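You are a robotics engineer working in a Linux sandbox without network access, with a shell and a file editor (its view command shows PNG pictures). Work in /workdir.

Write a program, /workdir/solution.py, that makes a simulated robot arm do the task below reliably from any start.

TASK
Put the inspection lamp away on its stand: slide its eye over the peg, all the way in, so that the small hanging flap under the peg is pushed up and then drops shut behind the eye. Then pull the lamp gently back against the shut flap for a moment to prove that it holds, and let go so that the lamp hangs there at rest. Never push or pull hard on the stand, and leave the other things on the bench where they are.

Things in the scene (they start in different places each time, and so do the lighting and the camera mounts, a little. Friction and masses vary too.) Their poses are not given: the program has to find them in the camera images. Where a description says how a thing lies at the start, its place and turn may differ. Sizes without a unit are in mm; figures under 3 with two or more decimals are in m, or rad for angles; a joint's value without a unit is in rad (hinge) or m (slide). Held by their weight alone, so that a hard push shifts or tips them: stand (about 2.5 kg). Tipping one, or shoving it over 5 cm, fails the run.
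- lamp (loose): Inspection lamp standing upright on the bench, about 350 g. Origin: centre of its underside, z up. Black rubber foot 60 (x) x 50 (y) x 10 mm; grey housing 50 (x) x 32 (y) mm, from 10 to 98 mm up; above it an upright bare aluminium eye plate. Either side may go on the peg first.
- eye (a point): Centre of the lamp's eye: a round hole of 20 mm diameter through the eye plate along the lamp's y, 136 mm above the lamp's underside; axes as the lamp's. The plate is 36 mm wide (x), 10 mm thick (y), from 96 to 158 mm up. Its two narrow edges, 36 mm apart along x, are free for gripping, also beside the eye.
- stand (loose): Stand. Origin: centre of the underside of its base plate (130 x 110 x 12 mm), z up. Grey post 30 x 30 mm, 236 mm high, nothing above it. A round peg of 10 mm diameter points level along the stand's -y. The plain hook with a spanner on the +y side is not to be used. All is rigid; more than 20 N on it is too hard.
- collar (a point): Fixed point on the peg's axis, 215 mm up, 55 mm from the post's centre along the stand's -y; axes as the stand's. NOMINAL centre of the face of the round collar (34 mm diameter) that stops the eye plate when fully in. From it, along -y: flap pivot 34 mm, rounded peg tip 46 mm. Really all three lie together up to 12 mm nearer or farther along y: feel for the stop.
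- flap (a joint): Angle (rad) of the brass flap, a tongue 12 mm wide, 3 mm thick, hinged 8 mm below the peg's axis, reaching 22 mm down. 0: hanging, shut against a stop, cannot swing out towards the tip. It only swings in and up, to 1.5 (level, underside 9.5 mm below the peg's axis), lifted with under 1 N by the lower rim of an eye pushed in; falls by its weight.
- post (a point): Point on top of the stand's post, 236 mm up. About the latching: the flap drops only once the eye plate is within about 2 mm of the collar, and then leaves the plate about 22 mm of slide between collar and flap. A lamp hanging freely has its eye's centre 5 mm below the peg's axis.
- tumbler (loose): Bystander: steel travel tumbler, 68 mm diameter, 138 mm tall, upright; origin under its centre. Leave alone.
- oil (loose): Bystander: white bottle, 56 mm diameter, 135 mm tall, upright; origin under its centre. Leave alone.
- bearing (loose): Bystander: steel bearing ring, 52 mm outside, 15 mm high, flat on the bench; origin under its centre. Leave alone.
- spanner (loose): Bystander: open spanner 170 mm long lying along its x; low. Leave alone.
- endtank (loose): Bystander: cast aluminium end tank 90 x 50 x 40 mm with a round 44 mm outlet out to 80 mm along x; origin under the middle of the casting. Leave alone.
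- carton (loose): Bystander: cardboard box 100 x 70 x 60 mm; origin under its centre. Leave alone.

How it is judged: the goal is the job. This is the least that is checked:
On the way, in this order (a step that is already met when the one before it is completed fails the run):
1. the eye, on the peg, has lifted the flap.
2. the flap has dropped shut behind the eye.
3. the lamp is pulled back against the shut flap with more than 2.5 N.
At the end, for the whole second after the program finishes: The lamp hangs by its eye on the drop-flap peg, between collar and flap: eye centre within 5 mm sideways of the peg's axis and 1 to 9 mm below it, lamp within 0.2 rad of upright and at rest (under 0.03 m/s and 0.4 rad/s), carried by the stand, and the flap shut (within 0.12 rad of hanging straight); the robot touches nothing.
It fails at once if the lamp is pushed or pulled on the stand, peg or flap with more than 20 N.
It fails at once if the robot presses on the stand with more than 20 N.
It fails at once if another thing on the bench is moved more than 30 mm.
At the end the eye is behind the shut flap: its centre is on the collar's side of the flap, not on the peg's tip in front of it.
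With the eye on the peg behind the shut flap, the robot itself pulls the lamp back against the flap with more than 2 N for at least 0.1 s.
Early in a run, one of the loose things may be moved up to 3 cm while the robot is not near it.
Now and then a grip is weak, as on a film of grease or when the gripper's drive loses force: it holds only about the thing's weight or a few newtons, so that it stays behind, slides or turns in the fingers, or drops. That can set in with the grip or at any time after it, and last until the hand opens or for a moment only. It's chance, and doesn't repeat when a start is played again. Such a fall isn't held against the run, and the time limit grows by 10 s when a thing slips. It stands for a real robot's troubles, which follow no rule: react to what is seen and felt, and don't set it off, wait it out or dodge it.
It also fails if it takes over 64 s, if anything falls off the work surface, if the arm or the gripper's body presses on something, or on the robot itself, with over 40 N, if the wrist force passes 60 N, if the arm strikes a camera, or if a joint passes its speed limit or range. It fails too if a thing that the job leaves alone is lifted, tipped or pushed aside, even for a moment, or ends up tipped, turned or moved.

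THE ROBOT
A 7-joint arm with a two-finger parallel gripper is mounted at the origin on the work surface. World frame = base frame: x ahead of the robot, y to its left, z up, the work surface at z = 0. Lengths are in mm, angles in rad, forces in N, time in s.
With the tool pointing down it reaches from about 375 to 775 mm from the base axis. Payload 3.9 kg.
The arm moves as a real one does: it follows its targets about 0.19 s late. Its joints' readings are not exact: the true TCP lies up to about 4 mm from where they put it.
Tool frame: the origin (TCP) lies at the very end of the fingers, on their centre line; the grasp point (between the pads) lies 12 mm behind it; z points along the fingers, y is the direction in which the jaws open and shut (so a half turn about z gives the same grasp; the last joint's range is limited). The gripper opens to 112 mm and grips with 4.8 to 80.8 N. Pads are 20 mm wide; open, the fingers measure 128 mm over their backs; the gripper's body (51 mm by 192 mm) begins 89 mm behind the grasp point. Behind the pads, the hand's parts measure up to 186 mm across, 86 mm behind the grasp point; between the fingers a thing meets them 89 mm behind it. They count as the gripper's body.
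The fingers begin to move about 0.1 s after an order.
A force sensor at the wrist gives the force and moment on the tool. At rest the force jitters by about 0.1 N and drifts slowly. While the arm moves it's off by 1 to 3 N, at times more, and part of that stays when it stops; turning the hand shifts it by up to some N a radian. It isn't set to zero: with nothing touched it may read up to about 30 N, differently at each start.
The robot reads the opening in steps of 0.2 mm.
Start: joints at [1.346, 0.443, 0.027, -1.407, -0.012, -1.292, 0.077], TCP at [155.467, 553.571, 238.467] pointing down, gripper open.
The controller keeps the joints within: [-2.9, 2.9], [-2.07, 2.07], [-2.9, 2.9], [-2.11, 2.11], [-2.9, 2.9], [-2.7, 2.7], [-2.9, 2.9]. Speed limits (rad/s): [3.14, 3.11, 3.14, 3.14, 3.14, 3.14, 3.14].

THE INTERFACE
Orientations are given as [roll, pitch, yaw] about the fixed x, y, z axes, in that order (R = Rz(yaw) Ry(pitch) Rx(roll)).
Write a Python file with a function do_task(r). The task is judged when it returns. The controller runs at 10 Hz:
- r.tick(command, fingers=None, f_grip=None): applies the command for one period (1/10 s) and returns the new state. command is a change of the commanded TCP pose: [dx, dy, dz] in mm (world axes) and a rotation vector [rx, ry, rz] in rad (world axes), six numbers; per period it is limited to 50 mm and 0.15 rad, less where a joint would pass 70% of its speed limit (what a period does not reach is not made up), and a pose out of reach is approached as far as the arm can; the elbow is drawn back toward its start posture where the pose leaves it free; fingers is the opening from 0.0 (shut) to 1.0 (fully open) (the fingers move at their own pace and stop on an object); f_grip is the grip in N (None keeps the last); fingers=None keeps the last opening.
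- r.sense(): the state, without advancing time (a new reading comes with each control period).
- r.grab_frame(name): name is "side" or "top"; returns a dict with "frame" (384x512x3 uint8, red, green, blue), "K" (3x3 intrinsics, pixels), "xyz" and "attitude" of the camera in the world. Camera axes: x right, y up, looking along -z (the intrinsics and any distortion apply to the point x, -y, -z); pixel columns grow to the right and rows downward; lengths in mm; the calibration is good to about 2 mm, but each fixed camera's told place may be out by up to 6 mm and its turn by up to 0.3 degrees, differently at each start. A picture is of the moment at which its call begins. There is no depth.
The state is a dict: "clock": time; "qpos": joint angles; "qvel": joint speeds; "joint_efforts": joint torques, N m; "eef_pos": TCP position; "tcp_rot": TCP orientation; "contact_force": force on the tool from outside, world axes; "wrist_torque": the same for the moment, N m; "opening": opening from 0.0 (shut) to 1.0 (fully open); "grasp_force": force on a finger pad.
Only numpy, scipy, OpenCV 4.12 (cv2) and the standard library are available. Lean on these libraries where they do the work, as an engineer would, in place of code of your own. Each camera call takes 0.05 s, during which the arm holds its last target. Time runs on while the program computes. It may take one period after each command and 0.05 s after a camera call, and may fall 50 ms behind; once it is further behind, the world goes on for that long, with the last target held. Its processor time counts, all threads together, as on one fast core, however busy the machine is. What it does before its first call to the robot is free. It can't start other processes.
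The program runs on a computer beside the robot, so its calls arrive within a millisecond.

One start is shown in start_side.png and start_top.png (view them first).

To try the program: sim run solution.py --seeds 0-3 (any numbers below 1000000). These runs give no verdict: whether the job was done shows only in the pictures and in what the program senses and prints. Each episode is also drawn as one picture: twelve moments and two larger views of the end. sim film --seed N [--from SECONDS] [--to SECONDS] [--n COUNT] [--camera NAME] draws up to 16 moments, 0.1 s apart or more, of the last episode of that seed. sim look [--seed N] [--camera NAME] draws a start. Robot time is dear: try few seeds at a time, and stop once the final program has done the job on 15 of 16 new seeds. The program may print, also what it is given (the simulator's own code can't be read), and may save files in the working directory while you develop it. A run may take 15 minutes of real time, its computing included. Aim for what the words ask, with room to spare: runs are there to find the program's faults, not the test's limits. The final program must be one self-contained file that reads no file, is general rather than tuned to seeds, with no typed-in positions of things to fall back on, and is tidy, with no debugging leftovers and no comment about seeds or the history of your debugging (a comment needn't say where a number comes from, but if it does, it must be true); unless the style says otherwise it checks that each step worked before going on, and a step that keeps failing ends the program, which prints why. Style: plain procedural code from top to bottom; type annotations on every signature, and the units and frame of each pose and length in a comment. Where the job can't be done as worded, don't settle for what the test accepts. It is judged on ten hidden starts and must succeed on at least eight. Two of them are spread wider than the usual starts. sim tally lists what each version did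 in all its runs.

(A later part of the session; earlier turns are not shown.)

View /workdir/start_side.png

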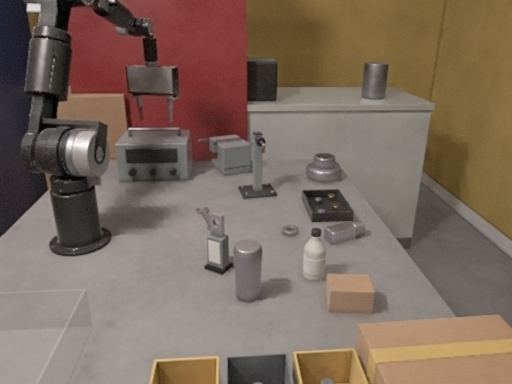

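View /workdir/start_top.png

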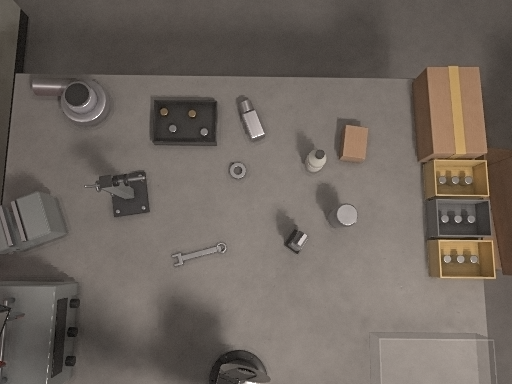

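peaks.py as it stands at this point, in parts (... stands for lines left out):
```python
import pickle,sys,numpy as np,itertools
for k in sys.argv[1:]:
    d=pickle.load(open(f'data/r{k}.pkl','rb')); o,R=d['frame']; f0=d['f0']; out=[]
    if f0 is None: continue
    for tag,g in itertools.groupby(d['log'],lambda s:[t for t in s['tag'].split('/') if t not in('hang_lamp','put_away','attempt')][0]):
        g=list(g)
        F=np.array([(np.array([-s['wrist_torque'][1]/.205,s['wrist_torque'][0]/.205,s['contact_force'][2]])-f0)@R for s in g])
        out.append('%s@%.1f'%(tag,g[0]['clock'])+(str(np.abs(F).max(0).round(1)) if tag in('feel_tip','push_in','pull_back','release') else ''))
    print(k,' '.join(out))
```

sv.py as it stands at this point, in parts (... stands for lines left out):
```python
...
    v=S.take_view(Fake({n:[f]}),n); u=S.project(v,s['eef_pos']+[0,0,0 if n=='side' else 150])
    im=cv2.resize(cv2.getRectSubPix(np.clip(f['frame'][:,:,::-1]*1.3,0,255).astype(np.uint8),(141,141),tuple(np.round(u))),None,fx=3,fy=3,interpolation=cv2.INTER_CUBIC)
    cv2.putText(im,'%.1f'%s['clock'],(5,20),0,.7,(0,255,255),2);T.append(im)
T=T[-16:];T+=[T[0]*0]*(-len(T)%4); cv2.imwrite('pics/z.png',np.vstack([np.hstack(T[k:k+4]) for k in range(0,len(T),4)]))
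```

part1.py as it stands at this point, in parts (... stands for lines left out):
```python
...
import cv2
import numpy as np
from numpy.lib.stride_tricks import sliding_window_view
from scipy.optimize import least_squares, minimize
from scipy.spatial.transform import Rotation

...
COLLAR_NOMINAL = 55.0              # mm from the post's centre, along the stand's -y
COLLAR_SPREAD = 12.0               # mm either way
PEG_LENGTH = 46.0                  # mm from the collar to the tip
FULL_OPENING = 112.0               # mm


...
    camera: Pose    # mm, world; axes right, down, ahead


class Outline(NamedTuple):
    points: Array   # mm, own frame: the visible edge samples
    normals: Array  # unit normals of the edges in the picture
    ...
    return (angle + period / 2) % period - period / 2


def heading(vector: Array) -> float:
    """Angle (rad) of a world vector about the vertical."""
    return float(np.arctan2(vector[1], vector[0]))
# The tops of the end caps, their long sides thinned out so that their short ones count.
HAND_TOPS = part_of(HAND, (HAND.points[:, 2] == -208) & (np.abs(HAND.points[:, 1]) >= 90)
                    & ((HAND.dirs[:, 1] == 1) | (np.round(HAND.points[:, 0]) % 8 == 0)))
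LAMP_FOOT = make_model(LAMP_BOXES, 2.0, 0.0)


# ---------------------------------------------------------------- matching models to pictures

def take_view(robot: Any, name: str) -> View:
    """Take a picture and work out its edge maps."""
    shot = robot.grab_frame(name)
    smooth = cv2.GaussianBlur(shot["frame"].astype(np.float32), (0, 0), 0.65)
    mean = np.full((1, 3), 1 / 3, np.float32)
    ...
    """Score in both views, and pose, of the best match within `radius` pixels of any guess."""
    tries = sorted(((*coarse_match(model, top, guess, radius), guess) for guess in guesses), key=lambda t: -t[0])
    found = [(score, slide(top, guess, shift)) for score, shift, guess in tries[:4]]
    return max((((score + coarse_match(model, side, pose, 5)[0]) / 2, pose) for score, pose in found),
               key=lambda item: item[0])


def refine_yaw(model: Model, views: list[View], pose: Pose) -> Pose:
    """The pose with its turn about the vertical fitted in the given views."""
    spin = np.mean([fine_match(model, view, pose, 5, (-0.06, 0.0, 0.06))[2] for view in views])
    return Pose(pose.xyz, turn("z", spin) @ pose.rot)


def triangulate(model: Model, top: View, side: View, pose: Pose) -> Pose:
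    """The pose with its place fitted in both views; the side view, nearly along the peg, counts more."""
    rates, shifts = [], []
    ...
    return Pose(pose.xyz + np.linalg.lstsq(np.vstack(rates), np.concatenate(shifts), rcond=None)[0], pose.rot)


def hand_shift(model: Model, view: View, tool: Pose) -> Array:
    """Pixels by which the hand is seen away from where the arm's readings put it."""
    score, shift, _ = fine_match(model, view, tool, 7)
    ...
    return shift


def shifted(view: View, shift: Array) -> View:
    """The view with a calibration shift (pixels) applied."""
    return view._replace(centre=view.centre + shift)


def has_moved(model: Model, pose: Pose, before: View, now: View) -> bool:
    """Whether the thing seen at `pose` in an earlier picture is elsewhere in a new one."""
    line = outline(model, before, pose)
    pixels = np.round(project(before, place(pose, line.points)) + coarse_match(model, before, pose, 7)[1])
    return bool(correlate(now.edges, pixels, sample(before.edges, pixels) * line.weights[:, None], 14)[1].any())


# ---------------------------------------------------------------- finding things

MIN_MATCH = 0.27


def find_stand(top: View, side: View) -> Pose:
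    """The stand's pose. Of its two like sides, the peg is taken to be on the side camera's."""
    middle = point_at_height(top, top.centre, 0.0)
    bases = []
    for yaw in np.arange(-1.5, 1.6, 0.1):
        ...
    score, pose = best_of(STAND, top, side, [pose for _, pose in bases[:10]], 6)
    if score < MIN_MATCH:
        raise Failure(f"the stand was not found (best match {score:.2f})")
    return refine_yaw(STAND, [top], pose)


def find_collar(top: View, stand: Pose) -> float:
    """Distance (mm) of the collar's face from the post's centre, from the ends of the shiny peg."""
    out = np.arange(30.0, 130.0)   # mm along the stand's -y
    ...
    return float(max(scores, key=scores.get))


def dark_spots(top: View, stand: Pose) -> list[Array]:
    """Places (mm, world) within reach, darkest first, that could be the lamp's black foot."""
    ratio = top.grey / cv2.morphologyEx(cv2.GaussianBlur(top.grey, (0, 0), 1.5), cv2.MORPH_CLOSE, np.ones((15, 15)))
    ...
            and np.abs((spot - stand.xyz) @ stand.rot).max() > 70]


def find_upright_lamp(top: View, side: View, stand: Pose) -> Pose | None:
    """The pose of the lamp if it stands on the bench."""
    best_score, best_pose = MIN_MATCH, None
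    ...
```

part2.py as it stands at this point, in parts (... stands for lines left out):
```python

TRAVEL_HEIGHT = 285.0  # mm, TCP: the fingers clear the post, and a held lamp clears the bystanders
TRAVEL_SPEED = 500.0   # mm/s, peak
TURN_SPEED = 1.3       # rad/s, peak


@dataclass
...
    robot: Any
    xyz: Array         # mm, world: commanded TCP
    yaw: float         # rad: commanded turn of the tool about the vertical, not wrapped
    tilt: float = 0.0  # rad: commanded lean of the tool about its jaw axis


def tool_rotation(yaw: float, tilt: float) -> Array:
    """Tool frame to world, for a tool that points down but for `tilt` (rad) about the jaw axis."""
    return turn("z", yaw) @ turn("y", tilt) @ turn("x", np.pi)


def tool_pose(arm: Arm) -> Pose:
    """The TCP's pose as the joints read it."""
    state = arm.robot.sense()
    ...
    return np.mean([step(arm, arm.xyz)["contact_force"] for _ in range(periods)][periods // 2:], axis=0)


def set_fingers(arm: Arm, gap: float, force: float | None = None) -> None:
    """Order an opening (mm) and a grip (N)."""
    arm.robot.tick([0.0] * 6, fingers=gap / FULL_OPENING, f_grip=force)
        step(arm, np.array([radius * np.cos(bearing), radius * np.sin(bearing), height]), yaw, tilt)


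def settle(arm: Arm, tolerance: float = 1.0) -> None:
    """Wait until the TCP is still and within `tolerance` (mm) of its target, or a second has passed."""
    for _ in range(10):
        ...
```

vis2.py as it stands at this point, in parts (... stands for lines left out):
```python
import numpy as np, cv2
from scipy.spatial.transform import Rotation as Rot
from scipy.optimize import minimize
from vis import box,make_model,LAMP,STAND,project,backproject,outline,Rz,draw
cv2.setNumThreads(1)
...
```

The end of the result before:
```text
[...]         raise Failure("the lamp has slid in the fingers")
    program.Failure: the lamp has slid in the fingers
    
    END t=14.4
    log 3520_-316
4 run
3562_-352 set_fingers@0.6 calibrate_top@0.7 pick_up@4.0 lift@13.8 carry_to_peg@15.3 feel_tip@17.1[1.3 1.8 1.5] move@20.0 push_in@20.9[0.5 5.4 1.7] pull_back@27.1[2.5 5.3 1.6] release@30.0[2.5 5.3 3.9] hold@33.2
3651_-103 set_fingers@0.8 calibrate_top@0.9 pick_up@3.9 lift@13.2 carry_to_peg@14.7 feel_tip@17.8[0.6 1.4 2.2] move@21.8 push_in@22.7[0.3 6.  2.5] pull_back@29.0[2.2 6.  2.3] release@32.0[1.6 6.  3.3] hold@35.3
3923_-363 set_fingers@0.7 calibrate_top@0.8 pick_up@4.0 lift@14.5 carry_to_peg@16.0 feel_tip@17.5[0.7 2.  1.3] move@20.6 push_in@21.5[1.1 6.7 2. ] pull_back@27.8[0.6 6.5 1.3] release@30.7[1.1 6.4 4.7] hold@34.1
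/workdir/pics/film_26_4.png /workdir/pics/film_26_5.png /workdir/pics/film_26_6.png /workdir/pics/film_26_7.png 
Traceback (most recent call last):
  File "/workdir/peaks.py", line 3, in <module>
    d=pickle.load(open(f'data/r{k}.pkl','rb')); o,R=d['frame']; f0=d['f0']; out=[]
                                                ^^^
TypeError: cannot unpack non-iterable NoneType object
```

```bash
cd /workdir; sed -i "s/; o,R=d\['frame'\];/; o,R=d['frame'] or (0,0);/" peaks.py; cat > t10.py <<'E'
import part1 as S, glob,sys
from dev import *
np.set_printoptions(precision=2,suppress=True,linewidth=200)
T=[]
for k in sys.argv[1:]:
    d=pickle.load(open(f'data/r{k}.pkl','rb'))
    n,s,f=[x for x in d['shots'] if x[0]=='side' and x[1]['grasp_force']>5][-1]
    v=S.take_view(Fake({n:[f]}),n);p=S.Pose(s['eef_pos'],S.Rotation.from_euler('xyz',s['tcp_rot']).as_matrix())
    a=S.fine_match(S.HAND_ENDS,v,p,7)[1]
    P=S.Pose(S.place(p,[5*np.sign(s['tcp_rot'][2]),0,116]),p.rot@S.turn('x',np.pi)@S.turn('z',-np.pi/2))
    l=S.outline(S.LAMP,v,P);c=np.round(S.project(v,S.place(P,[0,0,90])));h=36;z=6
    im=cv2.resize(cv2.getRectSubPix(np.clip(f['frame'][:,:,::-1]*1.4,0,255).astype(np.uint8),(2*h+1,2*h+1),tuple(c)),None,fx=z,fy=z,interpolation=cv2.INTER_CUBIC);T.append(im.copy())
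    for q in ((S.project(v,S.place(P,l.points))+a-c+h+.5)*z-.5): cv2.circle(im,(int(round(q[0])),int(round(q[1]))),1,(0,0,255),-1)
    T.append(im)
    E=[x[2]['frame'].astype(float).mean(2) for x in d['shots'][-12:]]
    if d['f0'] is not None:
        u=np.round(S.project(v,d['frame'][0]+d['frame'][1][:,1]*35-[0,0,95])).astype(int);w=cv2.createHanningWindow((32,32),cv2.CV_64F)
        print(np.array([cv2.phaseCorrelate(*[e[u[1]-16:u[1]+16,u[0]-16:u[0]+16].copy() for e in(E[0],x)],w)[0][0] for x in E]))
T+=[T[0]*0]*(-len(T)%4);cv2.imwrite('pics/z.png',np.vstack([np.hstack(T[k:k+4]) for k in range(0,len(T),4)]))
E
python3 t10.py 3562_-352 3651_-103 3923_-363 3520_-316; sim film --seed 5 --from 33 --to 37 --n 16
```

View /workdir/pics/z.png

```text
[ 0.    0.06 -0.1  -0.05 -0.09 -0.07 -0.08 -0.05  0.03  0.    0.08 -0.18]
[ 0.    0.02 -0.1  -0.13  0.12 -0.18 -0.04 -0.06  0.02 -0.08 -0.1  -0.11]
[ 0.   -0.01 -0.03  0.1  -0.12 -0.19  0.04 -0.07 -0.25  0.15 -0.   -0.03]
picture: /workdir/pics/part_0_5.png
```

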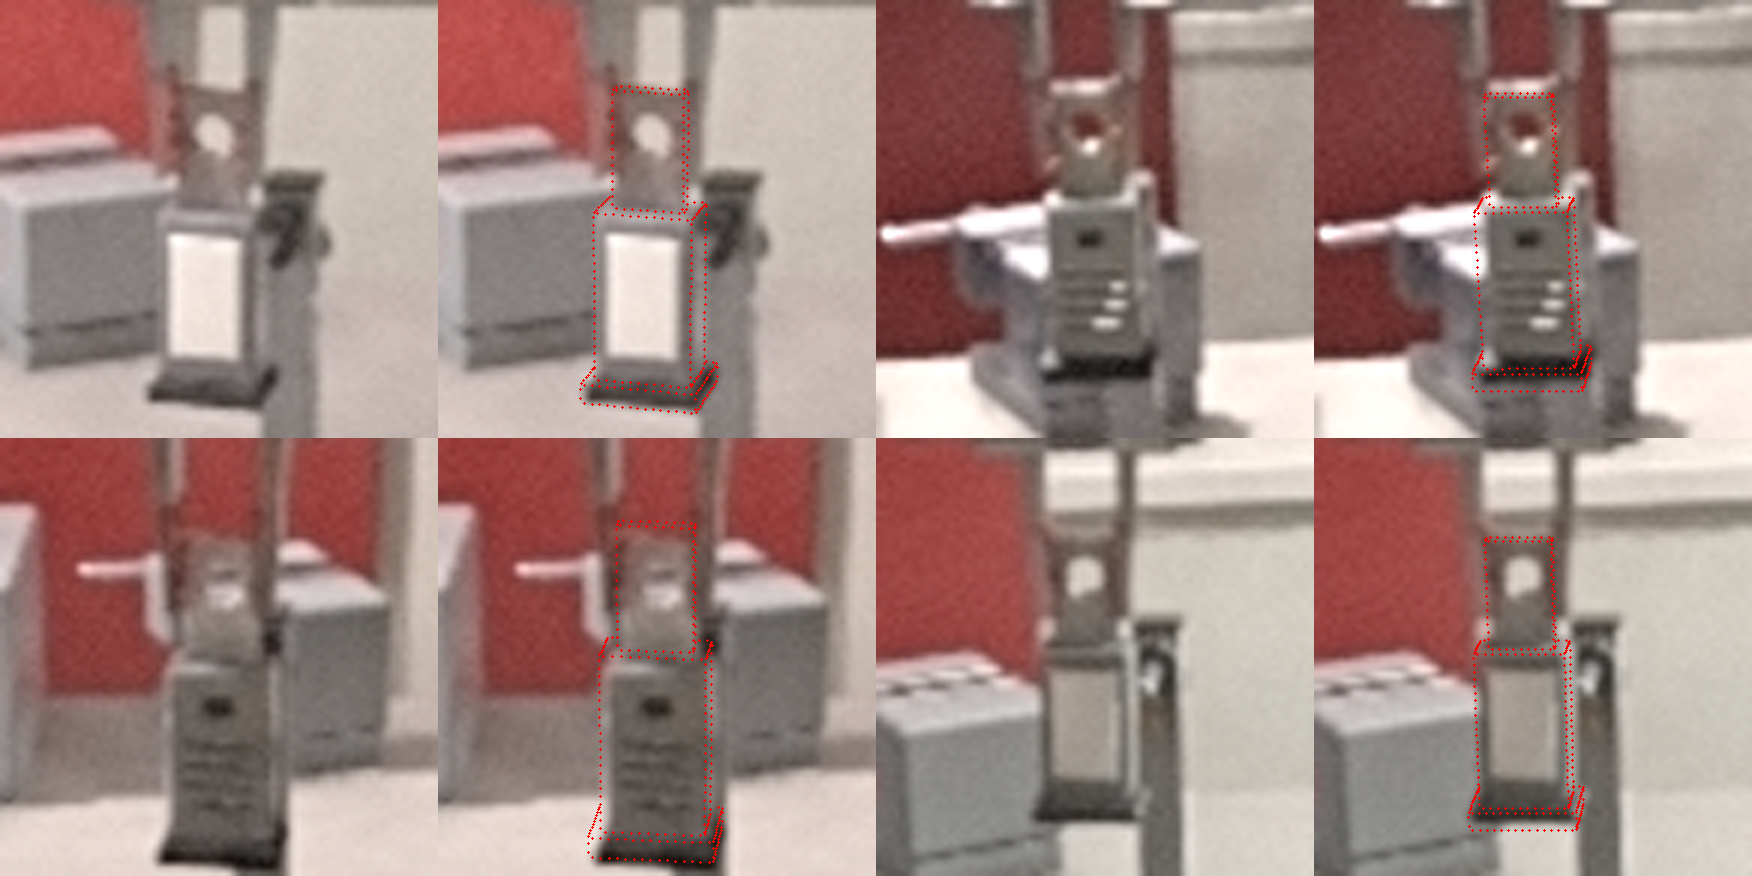

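```bash
cd /workdir; python3 - <<'E'
s=open('part1.py').read()
s=s.replace("LAMP_FOOT = make_model(LAMP_BOXES, 2.0, 0.0)\n","")
a=s.index('def find_collar'); b=s.index('def dark_spots')
s=s[:a]+'''def top_aligned(stand: Sighting) -> Pose:
    """The stand's pose (mm) as the top camera alone has it, to a fraction of a pixel."""
    return slide(stand.top, stand.pose, fine_match(STAND, stand.top, stand.pose, 3)[1])


def find_collar(stand: Sighting) -> float:
    """Distance (mm) of the collar's face from the post's centre, from the ends of the shiny peg."""
    out = np.arange(30.0, 130.0)     # mm along the stand's -y
    across = np.arange(-12.0, 13.0)  # mm along the stand's x
    grid = np.stack(np.broadcast_arrays(across[:, None], -out, PEG_HEIGHT), -1)
    strip = np.log(sample(stand.top.grey, project(stand.top, place(top_aligned(stand), grid))).clip(0) + 20)
    ridge = strip[6:-6].max(0) - np.maximum(strip[:6].min(0), strip[-6:].min(0))
    axis = strip[9:-9].mean(0)

    def rise(profile: Array, at: float, width: float) -> float:
        return profile[(out > at) & (out <= at + width)].mean() - profile[(out > at - width) & (out <= at)].mean()

    return float(max(np.arange(-COLLAR_SPREAD, COLLAR_SPREAD + 1) + COLLAR_NOMINAL,
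                     key=lambda collar: rise(axis, collar + 1, 6) - rise(ridge, collar + PEG_LENGTH - 2, 8)))


'''+s[b:]
s=s.replace('''def find_stand(top: View, side: View) -> Pose:
    """The stand's pose. Of''','''def find_stand(top: View, side: View) -> Sighting:
    """The stand. Of''').replace("    return refine_yaw(STAND, [top], pose)","    return Sighting(top, side, refine_yaw(STAND, [top], pose))")
s=s.replace('''class Outline(NamedTuple):''','''class Sighting(NamedTuple):
    top: View
    side: View
    pose: Pose  # mm, world, by the cameras' own calibration


class Outline(NamedTuple):''')
a=s.index('def find_upright_lamp')
s=s[:a]+'''def resting_poses(spot: Array, fallen: bool) -> list[Pose]:
    """Ways in which the lamp can rest with its foot at a spot (mm, world): upright, or also on a side."""
    poses = [Pose(spot, turn("z", yaw)) for yaw in np.arange(0, np.pi, np.pi / 14)]
    if fallen:
        # It lies on the edges of its foot and of its housing: (roll in rad, lean in rad, origin's height in mm).
        for roll, lean, height in ((0.0, 0.102, 25.9), (np.pi / 2, 0.057, 30.5)):
            lying = turn("x", np.pi / 2 + lean) @ turn("z", roll)
            poses += [Pose(spot + height * UP, turn("z", yaw) @ lying) for yaw in np.arange(0, 2 * np.pi, np.pi / 18)]
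    return poses


def find_lamp(top: View, side: View, stand: Pose, fallen: bool = False) -> Sighting:
    """The lamp on the bench; `fallen` allows for its lying on a side."""
    best_score, best = MIN_MATCH, None
    for spot in dark_spots(top, stand)[:20]:
        score, pose = best_of(LAMP, top, side, resting_poses(spot, fallen), 14)
        if score > best_score - 0.08:
            turned = [Pose(pose.xyz, turn("z", spin) @ pose.rot) for spin in np.arange(-0.15, 0.16, 0.05)]
            score, pose = best_of(LAMP, top, side, turned, 5)
        if score > best_score:
            best_score, best = score, pose
        if score > MIN_MATCH + 0.05:
            break
    if best is None:
        raise Failure("the lamp was not found on the bench")
    print('  found %.2f'%best_score, best.xyz.round(), best.rot[:,2].round(2)) #DBG
    return Sighting(top, side, refine_yaw(LAMP, [top, side], best))


def find_on_peg(top: View, side: View, stand: Sighting) -> float | None:
    """How far (mm) the plate's leading face is past the peg's tip, if the lamp hangs there."""
    pose = top_aligned(stand)
    tip = find_collar(stand) + PEG_LENGTH

    def hanging(depth: float) -> Pose:
        return Pose(place(pose, np.array([0.0, depth - tip - PLATE_HALF, PEG_HEIGHT - CLEARANCE]) - EYE), pose.rot)

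    score, found = best_of(LAMP, top, side, [hanging(depth) for depth in np.arange(8.0, PEG_LENGTH + 2, 3.0)], 1)
    found = slide(top, found, fine_match(LAMP, top, found, 1)[1])
    print('  onpeg %.2f'%score, ((found.xyz - hanging(0.0).xyz) @ pose.rot).round(1)) #DBG
    return float((found.xyz - hanging(0.0).xyz) @ pose.rot[:, 1]) if score > MIN_HANGING_MATCH else None
'''
s=s.replace("MIN_MATCH = 0.27\n","MIN_MATCH = 0.27\nMIN_HANGING_MATCH = 0.18  # lower, as the lamp is then grey on grey\n")
s=s.replace("FULL_OPENING = 112.0 ","CLEARANCE = 5.0                    # mm, the eye's radius less the peg's\nFULL_OPENING = 112.0 ")
open('part1.py','w').write(s)

s=open('part2.py').read()
s=s.replace('''    tilt: float = 0.0  # rad: commanded lean of the tool about its jaw axis
''','''    holding: bool = False  # whether the lamp's plate should be between the fingers
''')
s=s.replace('''def tool_rotation(yaw: float, tilt: float) -> Array:
    """Tool frame to world, for a tool that points down but for `tilt` (rad) about the jaw axis."""
    return turn("z", yaw) @ turn("y", tilt) @ turn("x", np.pi)


''','')
a=s.index('def step('); b=s.index('def hold(')
s=s[:a]+'''def step(arm: Arm, xyz: Array, yaw: float | None = None) -> dict:
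    """Command a TCP position (mm, world) and yaw (rad) for one period, watching the grip."""
    yaw = arm.yaw if yaw is None else yaw
    state = arm.robot.tick([*(xyz - arm.xyz), 0.0, 0.0, yaw - arm.yaw])
    arm.xyz, arm.yaw = np.array(xyz), yaw
    if arm.holding and abs(opening(arm) - PLATE_WIDTH) > 3:
        arm.holding = False
        raise Failure(f"the plate is not between the fingers (opening {opening(arm):.1f} mm)")
    return state


'''+s[b:]
a=s.index('def hold('); b=s.index('def set_fingers(')
s=s[:a]+'''def hold(arm: Arm, periods: int) -> None:
    """Stay put."""
    for _ in range(periods):
        step(arm, arm.xyz)


'''+s[b:]
a=s.index('def move('); b=s.index('def settle(')
s=s[:a]+'''def move(arm: Arm, xyz: Array, yaw: float | None = None, speed: float = TRAVEL_SPEED) -> None:
    """Ease the TCP to a position (mm, world) and yaw (rad), swinging about the base to stay within reach."""
    start = np.array([np.hypot(*arm.xyz[:2]), heading(arm.xyz), arm.xyz[2], arm.yaw])
    end = np.array([np.hypot(*xyz[:2]), heading(xyz), xyz[2], arm.yaw if yaw is None else yaw])
    outward, swing, upward, spin = end - start
    length = np.linalg.norm([outward, swing * max(start[0], end[0]), upward])
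    duration = 1.5 * max(length / speed, abs(spin) / TURN_SPEED, abs(spin - swing) / WRIST_SPEED)
    if duration < 0.001:
        return
    for u in np.linspace(0, 1, max(int(np.ceil(10 * duration)), 3) + 1)[1:]:
        radius, bearing, height, yaw = start + (end - start) * u * u * (3 - 2 * u)
        step(arm, np.array([radius * np.cos(bearing), radius * np.sin(bearing), height]), yaw)


'''+s[b:]
s=s.replace("TURN_SPEED = 1.3       # rad/s, peak\n","CARRY_SPEED = 330.0    # mm/s, peak\nTURN_SPEED = 1.3       # rad/s, peak, of the tool\nWRIST_SPEED = 1.8      # rad/s, peak, of the last joint\nSENSOR_LEVER = 0.205   # m, from the wrist sensor down to the eye of a held lamp\n")
s+='''

def wrench(arm: Arm) -> Array:
    """Force (N, world) on the eye, not zeroed. The level part comes from the far quieter moment."""
    state = arm.robot.sense()
    moment = state["wrist_torque"]
    return np.array([-moment[1] / SENSOR_LEVER, moment[0] / SENSOR_LEVER, state["contact_force"][2]])


def tare(arm: Arm) -> Array:
    """The mean reading (N, world) over a short wait."""
    readings = []
    for _ in range(3):
        hold(arm, 1)
        readings.append(wrench(arm))
    return np.mean(readings, axis=0)


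def lower(arm: Arm, height: float, speed: float, force: float) -> bool:
    """Go straight down (mm/s) to a TCP height (mm); returns False if stopped by `force` (N) on the way."""
    zero = wrench(arm)
    while arm.xyz[2] > height:
        step(arm, above(arm.xyz, max(height, arm.xyz[2] - speed / 10)))
        if (wrench(arm) - zero)[2] > force:
            step(arm, above(arm.xyz, tool_pose(arm).xyz[2]))
            return False
    return True


def rise(arm: Arm) -> None:
    """Go straight up to the travel height, unless already there."""
    move(arm, above(arm.xyz, max(arm.xyz[2], TRAVEL_HEIGHT)), speed=CARRY_SPEED)


def step_aside(arm: Arm, bearing: float) -> tuple[View, View]:
    """Swing to a bearing (rad) about the base, out of the way, and take top and side pictures."""
    rise(arm)
    move(arm, turn("z", bearing) @ [420.0, 0.0, arm.xyz[2]], bearing + np.clip(arm.yaw - bearing, -2.4, 2.4),
         CARRY_SPEED if arm.holding else TRAVEL_SPEED)
    hold(arm, 1)
    return take_view(arm.robot, "top"), take_view(arm.robot, "side")


def calibrate_top(arm: Arm, top: View) -> Array:
    """Show the hand to the top camera from straight below, where the wrist hides neither end of it.

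    Returns the pixel shift that brings that camera's views into line with the arm.
    """
    bearing = heading(top.camera.xyz) + 0.02
    rise(arm)
    move(arm, turn("z", bearing) @ [430.0, 0.0, TRAVEL_HEIGHT], bearing + np.pi / 2)
    settle(arm, 2.0)
    tool = tool_pose(arm)
    return hand_shift(HAND_TOPS, take_view(arm.robot, "top"), tool)


def calibrate_side(arm: Arm) -> tuple[View, Array]:
    """A new side view, and the pixel shift that brings side views into line with the arm hereabouts."""
    settle(arm, 2.0)
    tool = tool_pose(arm)
    side = take_view(arm.robot, "side")
    return side, hand_shift(HAND_ENDS, side, tool)
'''
open('part2.py','w').write(s)
E
cat > part3.py <<'E'


# ---------------------------------------------------------------- the lamp on the bench

GRIP_FORCE = 60.0    # N
PIVOT_FORCE = 6.0    # N, light enough for the lamp to turn between the pads
LAMP_WEIGHT = 3.4    # N
GRIP_HEIGHT = 116.0  # mm, fingertips above the lamp's underside
HIGH_GRIP = 138.0    # mm, the same where the hand's body has to stay above the stand
SET_BACK = 5.0       # mm, pads' centre behind the plate's, so that they can't meet the collar first
OPEN_GAP = 62.0      # mm
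SHUT_GAP = 22.0      # mm, so that fingers which lose the plate can't pinch the peg
LOOK_HEIGHT = 178.0  # mm, TCP just above the standing lamp
MAX_SLIDE = 9.0      # mm, of the lamp down the fingers


class Grip(NamedTuple):
    lamp: Pose      # mm, tool frame; the lamp's +y side goes on the peg first
    peg_yaw: float  # rad, tool yaw at which the lamp's axes are the stand's
    taken: Array    # mm, world: the TCP where the lamp was gripped
    yaw: float      # rad, tool yaw there


def jaw_yaws(direction: Array, xyz: Array) -> list[float]:
    """Tool yaws (rad) at `xyz` (mm), within the last joint's range, with the jaws square to a direction."""
    return [yaw for yaw in heading(direction) + np.pi * np.arange(-2, 3) if abs(yaw - heading(xyz)) < 2.4]


def overhangs_stand(xyz: Array, yaw: float, stand: Pose) -> bool:
    """Whether the hand's body is over the post or the peg with the TCP at `xyz` (mm, world) and `yaw` (rad)."""
    spine = place(stand, np.outer(np.arange(-115.0, 20.0, 5.0), [0, 1, 0]))
    offsets = np.abs((spine - xyz) @ turn("z", yaw))
    return bool(((offsets[:, 0] < 55) & (offsets[:, 1] < 120)).any())


def close_on_plate(arm: Arm) -> None:
    """Shut the fingers and check that the plate's edges are between them."""
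    set_fingers(arm, SHUT_GAP, GRIP_FORCE)
    hold(arm, 4)
    arm.holding = True
    hold(arm, 1)


def let_go(arm: Arm) -> None:
    """Open the fingers, at first only a little so that they steady the lamp, and go up."""
    arm.holding = False
    set_fingers(arm, opening(arm) + 2.5)
    hold(arm, 5)
    set_fingers(arm, OPEN_GAP)
    hold(arm, 3)
    rise(arm)


def check_carried(arm: Arm, grip: Grip) -> tuple[View, Array]:
    """Check from the side that the lamp has not slid in the fingers.

    Returns the view, and the pixels by which the eye is seen away from where the arm puts it.
    """
    side, hand = calibrate_side(arm)
    view, tool = shifted(side, hand), tool_pose(arm)
    slides = np.arange(-6.0, 45.0, 6.0)  # mm
    poses = [Pose(place(tool, grip.lamp.xyz) - slid * UP, tool.rot @ grip.lamp.rot) for slid in slides]
    scores = np.array([coarse_match(LAMP, view, pose, 1)[0] for pose in poses])
    best = int(np.argmax(scores + 0.06 * (slides < MAX_SLIDE)))
    shift = (fine_match(LAMP, view, poses[best], 1)[1]
             - slides[best] * pixel_rates(view, poses[best].xyz)[:, 2])
    print('  inhand', scores.round(2), shift.round(2), 'op %.1f f %.0f'%(opening(arm),arm.robot.sense()['grasp_force'])) #DBG
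    if slides[best] > MAX_SLIDE:
        raise Failure(f"the lamp has slid about {slides[best]:.0f} mm in the fingers")
    # The fingers centre the plate, so sideways the hand is as good a witness as the lamp's body.
    return side, hand + [np.clip(shift[0], -1.0, 1.0) / 2, shift[1]]


def pick_up(arm: Arm, seen: Sighting, stand: Pose, top_shift: Array) -> Grip:
    """Grip the standing lamp by the edges of its plate, looking again if it is moved meanwhile."""
    for _ in range(3):
        pairs = [(yaw, peg_yaw) for yaw in jaw_yaws(seen.pose.rot[:, 1], seen.pose.xyz)
                 for peg_yaw in jaw_yaws(stand.rot[:, 1], stand.xyz)]
        yaw, peg_yaw = min(pairs, key=lambda pair: abs(pair[0] - pair[1]) + abs(pair[0] - arm.yaw))
        move(arm, above(seen.pose.xyz, TRAVEL_HEIGHT), yaw)
        move(arm, above(seen.pose.xyz, LOOK_HEIGHT))
        side, side_shift = calibrate_side(arm)
        if not has_moved(LAMP, seen, side):
            break
        print("The lamp has been moved: looking again.")
        seen = find_lamp(*step_aside(arm, heading(seen.pose.xyz) + 0.55), stand)
    else:
        raise Failure("the lamp keeps moving")

    lamp = Pose(triangulate(LAMP, seen, top_shift, side_shift).xyz, turn("z", yaw - peg_yaw) @ stand.rot)
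    print('  lamp', seen.pose.xyz.round(1), lamp.xyz.round(1), 'yaws %.2f %.2f'%(yaw,peg_yaw)) #DBG
    target = place(lamp, [0.0, -SET_BACK, HIGH_GRIP if overhangs_stand(lamp.xyz, yaw, stand) else GRIP_HEIGHT])
    move(arm, above(target, LOOK_HEIGHT - 6))
    if not lower(arm, target[2], 70.0, 8.0):
        raise Failure("the fingers met something on the way down to the lamp")
    settle(arm)
    close_on_plate(arm)
    tool = tool_pose(arm)
    pointing_down = turn("z", yaw) @ turn("x", np.pi)
    return Grip(Pose((lamp.xyz - tool.xyz) @ tool.rot * [1, 0, 1], pointing_down.T @ lamp.rot), peg_yaw, target, yaw)


def lift(arm: Arm, grip: Grip) -> None:
    """Raise the lamp off the bench, check that it came along, and go on up until it clears the bystanders."""
    move(arm, arm.xyz + 25 * UP, speed=80.0)
    check_carried(arm, grip)
    move(arm, above(arm.xyz, TRAVEL_HEIGHT + grip.lamp.xyz[2] - GRIP_HEIGHT), speed=CARRY_SPEED)


def put_back(arm: Arm, grip: Grip, stand: Pose) -> None:
    """Stand the lamp where it was taken from, allowing for its having slid down the fingers."""
    if np.linalg.norm((arm.xyz - grip.taken)[:2]) > 5:
        move(arm, above(arm.xyz, TRAVEL_HEIGHT + 40), speed=CARRY_SPEED)
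        move(arm, before_stand(grip.taken, stand, arm.xyz[2]), grip.yaw, CARRY_SPEED)
        move(arm, above(grip.taken, arm.xyz[2]), speed=CARRY_SPEED)
        move(arm, grip.taken + 45 * UP, speed=CARRY_SPEED)
        hold(arm, 3)
    lower(arm, grip.taken[2], 22.0, 4.0)
    hold(arm, 2)


def stand_up(arm: Arm, seen: Sighting, stand: Pose, top_shift: Array) -> None:
    """Right the fallen lamp: pinch the end of its plate lightly and swing it up about its foot's edge."""
    pinch = np.array([0.0, 0.0, 146.0])  # mm, lamp frame
    end = place(seen.pose, pinch)
    yaw = min(jaw_yaws(seen.pose.rot[:, 2], end), key=lambda option: abs(option - arm.yaw))
    if overhangs_stand(end, yaw, stand):
        raise Failure("the lamp lies too close to the stand to be gripped")
    move(arm, above(end, TRAVEL_HEIGHT), yaw)
    move(arm, above(end, 150.0))
    lamp = triangulate(LAMP, seen, top_shift, calibrate_side(arm)[1])
    end, bench = place(lamp, pinch), lamp.xyz[2] - seen.pose.xyz[2]
    depth = 7.0  # mm, fingertips below the pinched point
    move(arm, above(end, 140.0))
    if not lower(arm, end[2] - depth, 60.0, 8.0) and arm.xyz[2] > end[2]:
        raise Failure("the hand met something on the way down to the fallen lamp")
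    settle(arm)
    set_fingers(arm, 0.0, PIVOT_FORCE)
    hold(arm, 8)
    print('  pinch', lamp.xyz.round(1), opening(arm)) #DBG
    if opening(arm) < PLATE_HALF:
        raise Failure("the fallen lamp's plate was missed")

    along = turn("z", heading(lamp.rot[:, 2]))[:, 0]  # level, from the foot towards the plate
    edge = above(lamp.xyz, bench) + 2 * along
    reach = np.linalg.norm(end - edge)
    first = np.arcsin((end[2] - bench) / reach)
    last = np.pi / 2 + np.arcsin(seen.pose.xyz[2] / reach)
    for u in np.linspace(0, 1, 26)[1:]:
        angle = first + (last - first) * u * u * (3 - 2 * u)
        step(arm, edge + reach * (np.cos(angle) * along + np.sin(angle) * UP) - depth * UP)
    hold(arm, 3)
    let_go(arm)


# ---------------------------------------------------------------- the lamp on the peg
# The "peg frame" has the stand's axes and holds TCP positions (mm): its origin is where the TCP is
# when the eye is centred on the peg's axis and the plate's leading face is level with the tip.

RIDE = -3.5           # mm, peg frame z: midway between meeting the peg above and the lifted flap below
FLAP_STOP = 23.5      # mm, peg frame y at which the plate's back meets the shut flap
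SAFE_DEPTH = 14.0     # mm, peg frame y from which the lamp would stay on the peg by itself
STAND_OFF = -22.0     # mm, peg frame y at which the lamp's housing passes the tip
RIM_GAP = 1.2         # mm, kept between the eye's rim and what it has touched
STOP_TOLERANCE = 3.5  # mm, within which collar and flap must be met
PULL = 3.5            # N, least pull on the flap; the stand starts to rock at about 6
NOISE = np.array([0.5, 0.5, 1.2])  # N, peg frame: readings below this are not contacts


def in_frame(xyz: Array, peg: Pose) -> Array:
    """A TCP position (mm) from the world to the peg frame."""
    return (xyz - peg.xyz) @ peg.rot


def sense_on_peg(arm: Arm, peg: Pose, zero: Array) -> tuple[Array, Array]:
    """The TCP's position (mm) and the force on the eye (N), both in the peg frame."""
    return in_frame(tool_pose(arm).xyz, peg), (wrench(arm) - zero) @ peg.rot


def before_stand(xyz: Array, stand: Pose, height: float) -> Array:
    """The nearest place (mm, world) at `height` from which a held lamp can pass in front of the peg."""
    across, depth, _ = (xyz - stand.xyz) @ stand.rot
    return above(place(stand, [across, min(depth, -(COLLAR_NOMINAL + PEG_LENGTH + 75)), 0.0]), height)


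def carry_to_peg(arm: Arm, grip: Grip, stand: Sighting, top_shift: Array) -> tuple[Sighting, Pose]:
    """Bring the lamp in front of the peg; returns the stand's latest sighting and the peg frame."""
    for _ in range(3):
        move(arm, before_stand(arm.xyz, stand.pose, arm.xyz[2]), speed=CARRY_SPEED)
        move(arm, before_stand(stand.pose.xyz, stand.pose, arm.xyz[2]), grip.peg_yaw, CARRY_SPEED)
        side, side_shift = check_carried(arm, grip)
        if not has_moved(STAND, stand, side):
            break
        print("The stand has been moved: looking again.")
        stand = find_stand(*step_aside(arm, heading(stand.pose.xyz) - 0.75))
    else:
        raise Failure("the stand keeps moving")

    pose = triangulate(STAND, stand, top_shift, side_shift)
    print('  stand', stand.pose.xyz.round(1), pose.xyz.round(1), '%.2f'%heading(pose.rot[:,0]), find_collar(stand)) #DBG
    tip = np.array([0.0, -(find_collar(stand) + PEG_LENGTH), PEG_HEIGHT])  # mm, stand frame
    face = place(grip.lamp, EYE + [0.0, PLATE_HALF, 0.0]) @ grip.lamp.rot  # mm from the TCP, lamp axes
    return stand, Pose(place(pose, tip - face), pose.rot)


def feel_tip(arm: Arm, peg: Pose, camera: Array) -> tuple[Pose, Array]:
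    """Touch the peg's tip with the plate below the eye; returns the corrected peg frame and the sensor's zero.

    What is left wrong after the side view lies along its line of sight from `camera` (mm, world).
    """
    move(arm, above(place(peg, [0.0, STAND_OFF, 0.0]), arm.xyz[2]), speed=200.0)
    move(arm, place(peg, [0.0, STAND_OFF, 18.0]), speed=220.0)
    move(arm, place(peg, [0.0, -10.0, 17.0]), speed=50.0)
    hold(arm, 1)
    zero = tare(arm)
    for _ in range(36):
        step(arm, arm.xyz + 0.7 * peg.rot[:, 1])
        here, felt = sense_on_peg(arm, peg, zero)
        if felt[1] < -0.8:
            print('  tip', here.round(1)) #DBG
            sight = (peg.xyz - camera) @ peg.rot
            return Pose(place(peg, sight * here[1] / sight[1]), peg.rot), zero
    raise Failure("the peg's tip was not felt")


def steer(target: Array, here: Array, felt: Array) -> Array:
    """The target (mm, peg frame) moved clear of whatever the eye's rim is rubbing on at `here`.

    The joints stick, so the force is slow to answer; the place of the contact is trusted instead.
    """
    push = (felt - np.clip(felt, -NOISE, NOISE)) * [1, 0, 1]
    if not push.any():
        return target
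    away = push / np.linalg.norm(push)
    target = target + away * np.clip(RIM_GAP - (target - here) @ away, 0.0, 0.8)
    return np.clip(target, [-6.0, -np.inf, RIDE - 7.0], [6.0, np.inf, RIDE + 7.0])


def glide(arm: Arm, peg: Pose, zero: Array, sign: int, stop: float) -> bool:
    """Slide the eye along the peg (`sign` +1 inwards) in one stroke, keeping its rim free.

    Returns whether it met a stop near peg frame y = `stop` (mm).
    """
    target = in_frame(arm.xyz, peg)
    for _ in range(110):
        here, felt = sense_on_peg(arm, peg, zero)
        remaining, load = sign * (stop - here[1]), -sign * felt[1]
        if abs(remaining) < STOP_TOLERANCE and load > 1.2 + 0.6 * np.hypot(felt[0], felt[2]):
            step(arm, arm.xyz - 0.6 * sign * peg.rot[:, 1])  # the arm lags its target
            return True
        if remaining < -STOP_TOLERANCE or np.linalg.norm(felt) > 15:
            return False
        target = steer(target, here, felt)
        if sign > 0 and 8 < here[1] < 16 and load > 1.5 and felt[2] < NOISE[2]:
            target[2] -= 0.2  # the rim is too high to get under the flap's hinge
        speed = np.clip(2.0 * (remaining - 2), 3.5, 9.0 if here[1] < 16 else 14.0)  # mm/s
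        target[1] += sign * speed / 10 * np.clip((4.5 - load) / 3.0, -0.6, 1.0)
        step(arm, place(peg, target))
    return False


def line_up(arm: Arm, peg: Pose) -> None:
    """Back off the tip and bring the eye level with it, far enough out for a steady run-up."""
    move(arm, place(peg, [0.0, -8.0, 17.0]), speed=60.0)
    move(arm, place(peg, [0.0, -10.0, RIDE]), speed=60.0)


def push_in(arm: Arm, peg: Pose, zero: Array) -> Pose:
    """Slide the eye in to the collar and wait for the flap; returns the peg frame set by what was felt."""
    if not glide(arm, peg, zero, 1, PEG_LENGTH):
        raise Failure("the collar was not felt")
    line, depth = in_frame(arm.xyz, peg), sense_on_peg(arm, peg, zero)[0][1]
    hold(arm, 3)
    print('  collar', line.round(1), *np.round(sense_on_peg(arm, peg, zero),1)) #DBG
    return Pose(place(peg, [line[0], depth - PEG_LENGTH, line[2] - RIDE]), peg.rot)


def pull_back(arm: Arm, peg: Pose, zero: Array) -> None:
    """Draw the eye back to the shut flap and pull on it gently for a moment."""
    step(arm, place(peg, [0.0, PEG_LENGTH - 2, -2.0]))
    if not glide(arm, peg, zero, -1, FLAP_STOP):
        raise Failure("the flap was not felt behind the eye")
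    pulled = 0  # periods
    for _ in range(30):
        here, felt = sense_on_peg(arm, peg, zero)
        pulled = pulled + 1 if felt[1] > PULL else 0
        if pulled == 4:
            print('  flap', here.round(1), felt.round(1)) #DBG
            return
        if here[1] < FLAP_STOP - 5:
            break
        step(arm, arm.xyz - (0.0 if pulled else 0.15) * peg.rot[:, 1])
    raise Failure("the pull on the flap did not build up")


def release(arm: Arm, peg: Pose) -> None:
    """Leave the lamp on the peg midway between collar and flap."""
    move(arm, place(peg, [0.0, FLAP_STOP + 2, -2.0]))
    move(arm, place(peg, [0.0, (FLAP_STOP + PEG_LENGTH) / 2, RIDE - 0.5]), speed=20.0)
    settle(arm, 0.8)
    let_go(arm)


def regrip_on_peg(arm: Arm, grip: Grip, peg: Pose, depth: float) -> Array:
    """Grip the lamp that hangs `depth` (mm) along the peg as it was gripped before; returns the sensor's zero."""
    target = place(peg, [0.0, depth, -CLEARANCE])
    move(arm, above(target, TRAVEL_HEIGHT), grip.peg_yaw)
    move(arm, target + 55 * UP)
    settle(arm, 2.0)
    if not lower(arm, target[2], 40.0, 5.0):
        raise Failure("the fingers met something on the way down to the hanging lamp")
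    settle(arm)
    zero = tare(arm) - LAMP_WEIGHT * UP
    close_on_plate(arm)
    step(arm, place(peg, [0.0, depth, RIDE]))
    return zero


# ---------------------------------------------------------------- the task

ATTEMPTS = 4


def make_safe(arm: Arm, grip: Grip | None, peg: Pose | None, stand: Pose) -> None:
    """After a failed step, leave the lamp on the peg if it is far enough on, or else on the bench."""
    try:
        here = None if peg is None else in_frame(tool_pose(arm).xyz, peg)
        if arm.holding and here is not None and here[1] >= SAFE_DEPTH:
            step(arm, tool_pose(arm).xyz)
        elif arm.holding:
            if here is not None:
                move(arm, place(peg, [here[0], min(here[1], STAND_OFF - 15), here[2]]), speed=60.0)
            put_back(arm, grip, stand)
    except Failure as failure:
        print(f"While setting the lamp down: {failure}.")
    let_go(arm)


def do_task(r: Any) -> None:
    """Hang the lamp up, starting again from wherever it is found after a step has failed."""
    state = r.sense()
    arm = Arm(r, np.array(state["eef_pos"]), float(state["tcp_rot"][2]))
    top, side = take_view(r, "top"), take_view(r, "side")
    try:
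        stand = find_stand(top, side)
        set_fingers(arm, OPEN_GAP)
        top_shift = calibrate_top(arm, top)
    except Failure as failure:
        print(f"Giving up: {failure}.")
        return

    grip, peg, proved = None, None, False
    for attempt in range(ATTEMPTS):
        try:
            depth = None if peg is None else find_on_peg(top, side, stand)
            if depth is None:
                peg, proved = None, False
                lamp = find_lamp(top, side, stand.pose, fallen=attempt > 0)
                if lamp.pose.rot[2, 2] < 0.5:
                    print("The lamp has fallen over: standing it up.")
                    stand_up(arm, lamp, stand.pose, top_shift)
                    lamp = find_lamp(*step_aside(arm, heading(arm.xyz) + 0.55), stand.pose)
                grip = pick_up(arm, lamp, stand.pose, top_shift)
                lift(arm, grip)
                stand, peg = carry_to_peg(arm, grip, stand, top_shift)
                r.frame = tuple(peg) #DBG
                peg, zero = feel_tip(arm, peg, side.camera.xyz)
                r.frame = tuple(peg); r.f0 = zero #DBG
                line_up(arm, peg)
            elif not proved:
                zero = regrip_on_peg(arm, grip, peg, depth)
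            if not proved:
                peg = push_in(arm, peg, zero)
                pull_back(arm, peg, zero)
                proved = True
                release(arm, peg)
        except Failure as failure:
            print(f"Attempt {attempt + 1} failed at {r.sense()['clock']:.1f} s: {failure}.")
            make_safe(arm, grip, peg, stand.pose)

        top, side = step_aside(arm, heading(stand.pose.xyz) + 0.55)
        if proved and (find_on_peg(top, side, stand) or 0.0) > FLAP_STOP - STOP_TOLERANCE:
            hold(arm, 15)  # for any swing to die down
            print("The lamp hangs behind the shut flap.")
            return
    print(f"Giving up: the lamp is not seen hanging behind the flap after {ATTEMPTS} attempts.")
E
python3 - <<'E'
s=open('part1.py').read()
a=s.index('def triangulate'); b=s.index('def hand_shift')
s=s[:a]+'''def shifted(view: View, shift: Array) -> View:
    """The view with a calibration shift (pixels) applied."""
    return view._replace(centre=view.centre + shift)


def triangulate(model: Model, seen: Sighting, top_shift: Array, side_shift: Array) -> Pose:
    """A sighted thing's pose (mm) by the arm's reckoning, given each camera's calibration shift (pixels).

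    The side camera counts for more, since it is calibrated on the spot.
    """
    rates, shifts = [], []
    for view, calibration, weight in ((seen.top, top_shift, 1.0), (seen.side, side_shift, 3.0)):
        line = outline(model, view, seen.pose)
        rates.append(weight * pixel_rates(view, place(seen.pose, line.weights @ line.points)))
        shifts.append(weight * (fine_match(model, view, seen.pose, SIDE_RADIUS)[1] - calibration))
    correction = np.linalg.lstsq(np.vstack(rates), np.concatenate(shifts), rcond=None)[0]
    return Pose(seen.pose.xyz + correction, seen.pose.rot)


'''+s[b:]
a=s.index('def shifted(',s.index('def hand_shift')); b=s.index('# ---------------------------------------------------------------- finding things')
s=s[:a]+'''def has_moved(model: Model, seen: Sighting, now: View) -> bool:
    """Whether a sighted thing is elsewhere in a new side view."""
    line = outline(model, seen.side, seen.pose)
    shift = coarse_match(model, seen.side, seen.pose, SIDE_RADIUS)[1]
    pixels = np.round(project(seen.side, place(seen.pose, line.points)) + shift)
    return bool(correlate(now.edges, pixels, sample(seen.side.edges, pixels) * line.weights[:, None], 16)[1].any())


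'''+s[b:]
s=s.replace("coarse_match(model, side, pose, 5)","coarse_match(model, side, pose, SIDE_RADIUS)").replace("fine_match(model, view, pose, 5, (","fine_match(model, view, pose, SIDE_RADIUS, (").replace("SIDE_RADIUS","MISFIT")
s=s.replace('''matching models to pictures
''','''matching models to pictures

MISFIT = 6  # pixels by which the two cameras may disagree

''')
s=s.replace("import least_squares, minimize","import minimize")
a=s.index('def wrap('); b=s.index('def heading('); s=s[:a]+s[b:]
s=s.replace("def rise(profile","def jump(profile").replace("rise(axis, collar + 1, 6) - rise(ridge","jump(axis, collar + 1, 6) - jump(ridge")
open('part1.py','w').write(s)
E
sed -i "s/'feel_tip','push_in','pull_back','release'/'feel_tip','push_in','pull_back','release','regrip_on_peg'/" peaks.py
sh run.sh 7-12
```

```text
seed 7: ran (40.5 s, 1.35 s of it while the program computed)
  peaks : {'wrist_N': 14.17, 'joint_speed': 0.53}
  printed:
      hand 0.53 [1.81 1.49]
      found 0.43 [ 466. -213.    0.] [0. 0. 1.]
      hand 0.34 [-3.    0.09]
      lamp [ 465.6 -213.2    0. ] [ 469.8 -208.    -0.5] yaws -0.23 -1.75
      hand 0.35 [-3.06  0.45]
      inhand [0.38 0.39 0.33 0.22 0.15 0.11 0.09 0.09 0.08] [ 0.   -0.76] op 35.5 f 60
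      hand 0.34 [-2.04  0.53]
      inhand [0.23 0.25 0.19 0.12 0.09 0.13 0.12 0.13 0.11] [ 1.04 -0.92] op 35.5 f 60
    The stand has been moved: looking again.
      hand 0.33 [-2.02  0.23]
      inhand [0.31 0.31 0.27 0.21 0.13 0.15 0.15 0.15 0.15] [ 0.21 -0.24] op 35.5 f 60
      stand [585.1 374.    0. ] [586.4 380.2   0.9] -0.18 46.0
      tip [ 0.1 -5.  17.7]
      collar [-1.8 45.8 -6.2] [-1.7 45.5 -5.5] [-1.  -3.2  1.2]
      flap [-0.2 23.7 -1.3] [-0.   5.2 -0.7]
      onpeg 0.39 [ 0.4 31.2  0. ]
    The lamp hangs behind the shut flap.
    END t=39.2
    log 3520_-316
seed 8: ran (37.95 s, 1.5 s of it while the program computed)
  peaks : {'wrist_N': 7.45, 'joint_speed': 0.4}
  printed:
      hand 0.57 [ 2.22 -0.27]
      found 0.41 [664. -77.  -0.] [0. 0. 1.]
      hand 0.39 [-0.06  1.99]
    The lamp has been moved: looking again.
      found 0.41 [680. -70.   0.] [0. 0. 1.]
      hand 0.39 [0.02 1.75]
      lamp [680.1 -70.    0. ] [680.5 -64.   -0.7] yaws 2.15 1.77
      hand 0.37 [-0.08  1.91]
      inhand [0.28 0.29 0.26 0.16 0.06 0.07 0.07 0.05 0.02] [0.67 0.19] op 35.5 f 60
      hand 0.33 [0.64 1.41]
      inhand [0.35 0.36 0.28 0.11 0.02 0.04 0.04 0.04 0.02] [ 0.25 -0.4 ] op 35.5 f 60
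      stand [505.9 287.5   0. ] [501.9 293.4  -2.5] 0.20 62.0
      tip [ 0.1 -2.4 17.3]
      collar [-0.  45.  -3.5] [ 0.2 45.4 -2.9] [ 0.3 -2.5  0.1]
      flap [ 1.7 23.3 -1.5] [-0.7  5.4  1.3]
      onpeg 0.35 [-0.1 34.1  0. ]
    The lamp hangs behind the shut flap.
    END t=36.6
    log 3871_-137
seed 9: ran (39.33 s, 1.18 s of it while the program computed)
  peaks : {'wrist_N': 10.22, 'joint_speed': 0.39}
  printed:
      hand 0.54 [-0.17 -3.41]
      found 0.37 [472.  -4.   0.] [0. 0. 1.]
      hand 0.31 [-2.83  0.64]
    The lamp has been moved: looking again.
      found 0.37 [460.  15.   0.] [0. 0. 1.]
      hand 0.33 [-2.39  0.33]
      lamp [459.9  15.    0. ] [453.6  16.2   1.1] yaws -0.24 -1.37
      hand 0.32 [-2.28  0.31]
      inhand [0.28 0.29 0.27 0.18 0.11 0.11 0.08 0.08 0.08] [ 0.15 -0.16] op 35.5 f 60
      hand 0.35 [-1.83  1.21]
      inhand [0.29 0.28 0.25 0.07 0.07 0.09 0.08 0.08 0.06] [-1.4  -0.38] op 35.5 f 60
      stand [546.8 120.9   0. ] [542.6 118.8   4.2] 0.20 57.0
      tip [ 0.2 -1.1 17.7]
      collar [-0.3 45.  -7. ] [-0.1 45.2 -6.5] [-0.  -4.4 -2.3]
      flap [ 0.3 23.8 -3.8] [ 1.1  6.2 -1.4]
      onpeg 0.35 [-0. 34.  0.]
    The lamp hangs behind the shut flap.
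    END t=38.0
    log 3655_-228
seed 10: ran (39.53 s, 1.18 s of it while the program computed)
  peaks : {'wrist_N': 7.91, 'joint_speed': 0.46}
  printed:
      hand 0.53 [ 1.78 -0.07]
      found 0.39 [ 553. -307.    0.] [0. 0. 1.]
      hand 0.31 [-1.73 -1.91]
      lamp [ 553.  -306.7    0. ] [ 557.1 -301.7   -2.5] yaws -0.69 -1.83
      hand 0.31 [-1.76 -1.83]
      inhand [0.24 0.24 0.2  0.07 0.03 0.06 0.06 0.04 0.01] [ 0.09 -1.41] op 35.5 f 60
      hand 0.38 [-0.45 -1.23]
      inhand [0.24 0.22 0.12 0.07 0.08 0.1  0.1  0.11 0.08] [-1.17 -1.58] op 35.5 f 60
    The stand has been moved: looking again.
      hand 0.38 [-0.57 -1.18]
      inhand [0.22 0.21 0.1  0.04 0.05 0.05 0.06 0.07 0.05] [-0.02 -1.79] op 35.5 f 60
      stand [572.8 211.4   0. ] [572.7 219.   -4.9] -0.26 53.0
      tip [ 0.6 -3.2 17.7]
      collar [ 0.  45.3 -3.5] [ 0.1 45.2 -2.8] [-0.3 -3.2  1. ]
      flap [ 0.8 23.9 -1.4] [ 0.8  6.4 -1.7]
      onpeg 0.34 [-0.4 32.2  0. ]
    The lamp hangs behind the shut flap.
    END t=38.2
    log 3920_-319
seed 11: ran (36.3 s, 0.55 s of it while the program computed)
  peaks : {'wrist_N': 11.36, 'joint_speed': 0.35}
  printed:
      hand 0.56 [1.15 2.84]
      found 0.35 [ 397. -180.    0.] [0. 0. 1.]
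      hand 0.40 [-1.05 -1.68]
    The lamp has been moved: looking again.
      found 0.37 [ 403. -198.    0.] [0. 0. 1.]
      hand 0.39 [-1.09 -1.59]
      lamp [ 402.6 -198.3    0. ] [ 411.4 -196.2   -1.6] yaws 0.79 1.23
      hand 0.38 [-1.18 -1.55]
      inhand [0.22 0.26 0.26 0.18 0.1  0.07 0.04 0.02 0.01] [0.36 0.07] op 35.5 f 60
      hand 0.30 [-0.72 -1.03]
      inhand [0.25 0.25 0.18 0.12 0.09 0.1  0.08 0.02 0.  ] [ 0.38 -0.93] op 35.5 f 60
      stand [497.5 340.    0. ] [506.2 346.6  -5.6] -0.34 46.0
      tip [ 0.  -1.5 17.6]
      collar [-0.  45.7 -1.3] [ 0.  45.5 -0.6] [ 0.5 -4.5  2.5]
      flap [ 0.9 24.  -0.9] [-1.   4.9 -1.7]
      onpeg 0.36 [ 1.1 33.7  0. ]
    The lamp hangs behind the shut flap.
    END t=35.0
    log 3621_-303
seed 12: ran (38.09 s, 0.44 s of it while the program computed)
  peaks : {'wrist_N': 11.6, 'joint_speed': 0.32}
  printed:
      hand 0.57 [-0.24  0.22]
      found 0.41 [ 440. -385.    0.] [0. 0. 1.]
      hand 0.25 [-3.9  -0.88]
    The lamp has been moved: looking again.
      found 0.41 [ 462. -376.    0.] [0. 0. 1.]
      hand 0.26 [-3.69 -0.56]
      lamp [ 461.7 -376.1    0. ] [ 4.622e+02 -3.764e+02  1.000e-01] yaws 0.38 1.33
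      hand 0.26 [-3.58 -0.84]
      inhand [0.26 0.29 0.28 0.21 0.14 0.1  0.07 0.06 0.05] [0.05 0.8 ] op 35.5 f 60
      hand 0.49 [-3.4   0.01]
      inhand [0.37 0.37 0.28 0.13 0.06 0.07 0.07 0.07 0.06] [ 1.78 -0.78] op 35.5 f 60
      stand [626.6 342.3   0. ] [623.4 340.6  -1. ] -0.24 50.0
      tip [ 0.1  1.  17.6]
      collar [ 0.8 45.3 -3.5] [ 0.9 45.4 -2.9] [-0.3 -2.4  0.8]
      flap [ 0.1 24.1 -1.4] [-0.3  4.9 -1.9]
      onpeg 0.42 [ 0.4 34.6  0. ]
    The lamp hangs behind the shut flap.
    END t=36.8
    log 3748_-155
6 run
3520_-316 set_fingers@0.9 calibrate_top@1.0 pick_up@4.2 lift@10.5 carry_to_peg@12.1 feel_tip@19.3[1.2 2.3 1.4] line_up@22.0 push_in@22.9[1.6 5.5 4.5] pull_back@29.7[1.1 5.2 1.5] release@32.9[ 2.3  5.6 10.5] step_aside@36.2 hold@37.8
3871_-137 set_fingers@1.1 calibrate_top@1.2 pick_up@4.5 lift@13.6 carry_to_peg@15.3 feel_tip@17.1[0.9 2.7 1.1] line_up@20.2 push_in@21.1[0.4 2.6 0.5] pull_back@27.2[1.9 5.5 1.3] release@30.5[1.8 5.8 5.3] step_aside@33.7 hold@35.2
3655_-228 set_fingers@0.9 calibrate_top@1.0 pick_up@4.5 lift@13.3 carry_to_peg@15.0 feel_tip@17.4[0.3 1.9 1.3] line_up@20.6 push_in@21.5[0.7 7.1 2.3] pull_back@28.9[1.1 6.2 2.3] release@32.0[2.2 6.6 2.8] step_aside@35.1 hold@36.6
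3920_-319 set_fingers@0.6 calibrate_top@0.7 pick_up@4.1 lift@10.7 carry_to_peg@12.2 feel_tip@18.8[0.9 1.4 2.4] line_up@21.8 push_in@22.7[0.5 3.2 1.2] pull_back@28.9[0.8 6.4 1.7] release@32.2[1.6 6.5 4.9] step_aside@35.3 hold@36.8
3621_-303 set_fingers@0.6 calibrate_top@0.7 pick_up@4.0 lift@11.6 carry_to_peg@13.2 feel_tip@15.7[0.2 1.5 1.5] line_up@19.0 push_in@19.9[0.5 4.5 2.5] pull_back@26.3[1.  5.  2.5] release@29.3[1.4 5.2 5. ] step_aside@32.2 hold@33.6
3748_-155 set_fingers@0.5 calibrate_top@0.6 pick_up@3.8 lift@12.5 carry_to_peg@14.1 feel_tip@17.2[1.5 2.  1.6] line_up@20.7 push_in@21.6[0.6 2.4 0.9] pull_back@27.8[2.7 4.9 1.9] release@30.8[1.1 5.5 5.1] step_aside@33.7 hold@35.4
/workdir/pics/film_32_7.png /workdir/pics/film_32_8.png /workdir/pics/film_32_9.png /workdir/pics/film_32_10.png /workdir/pics/film_32_11.png /workdir/pics/film_32_12.png
```

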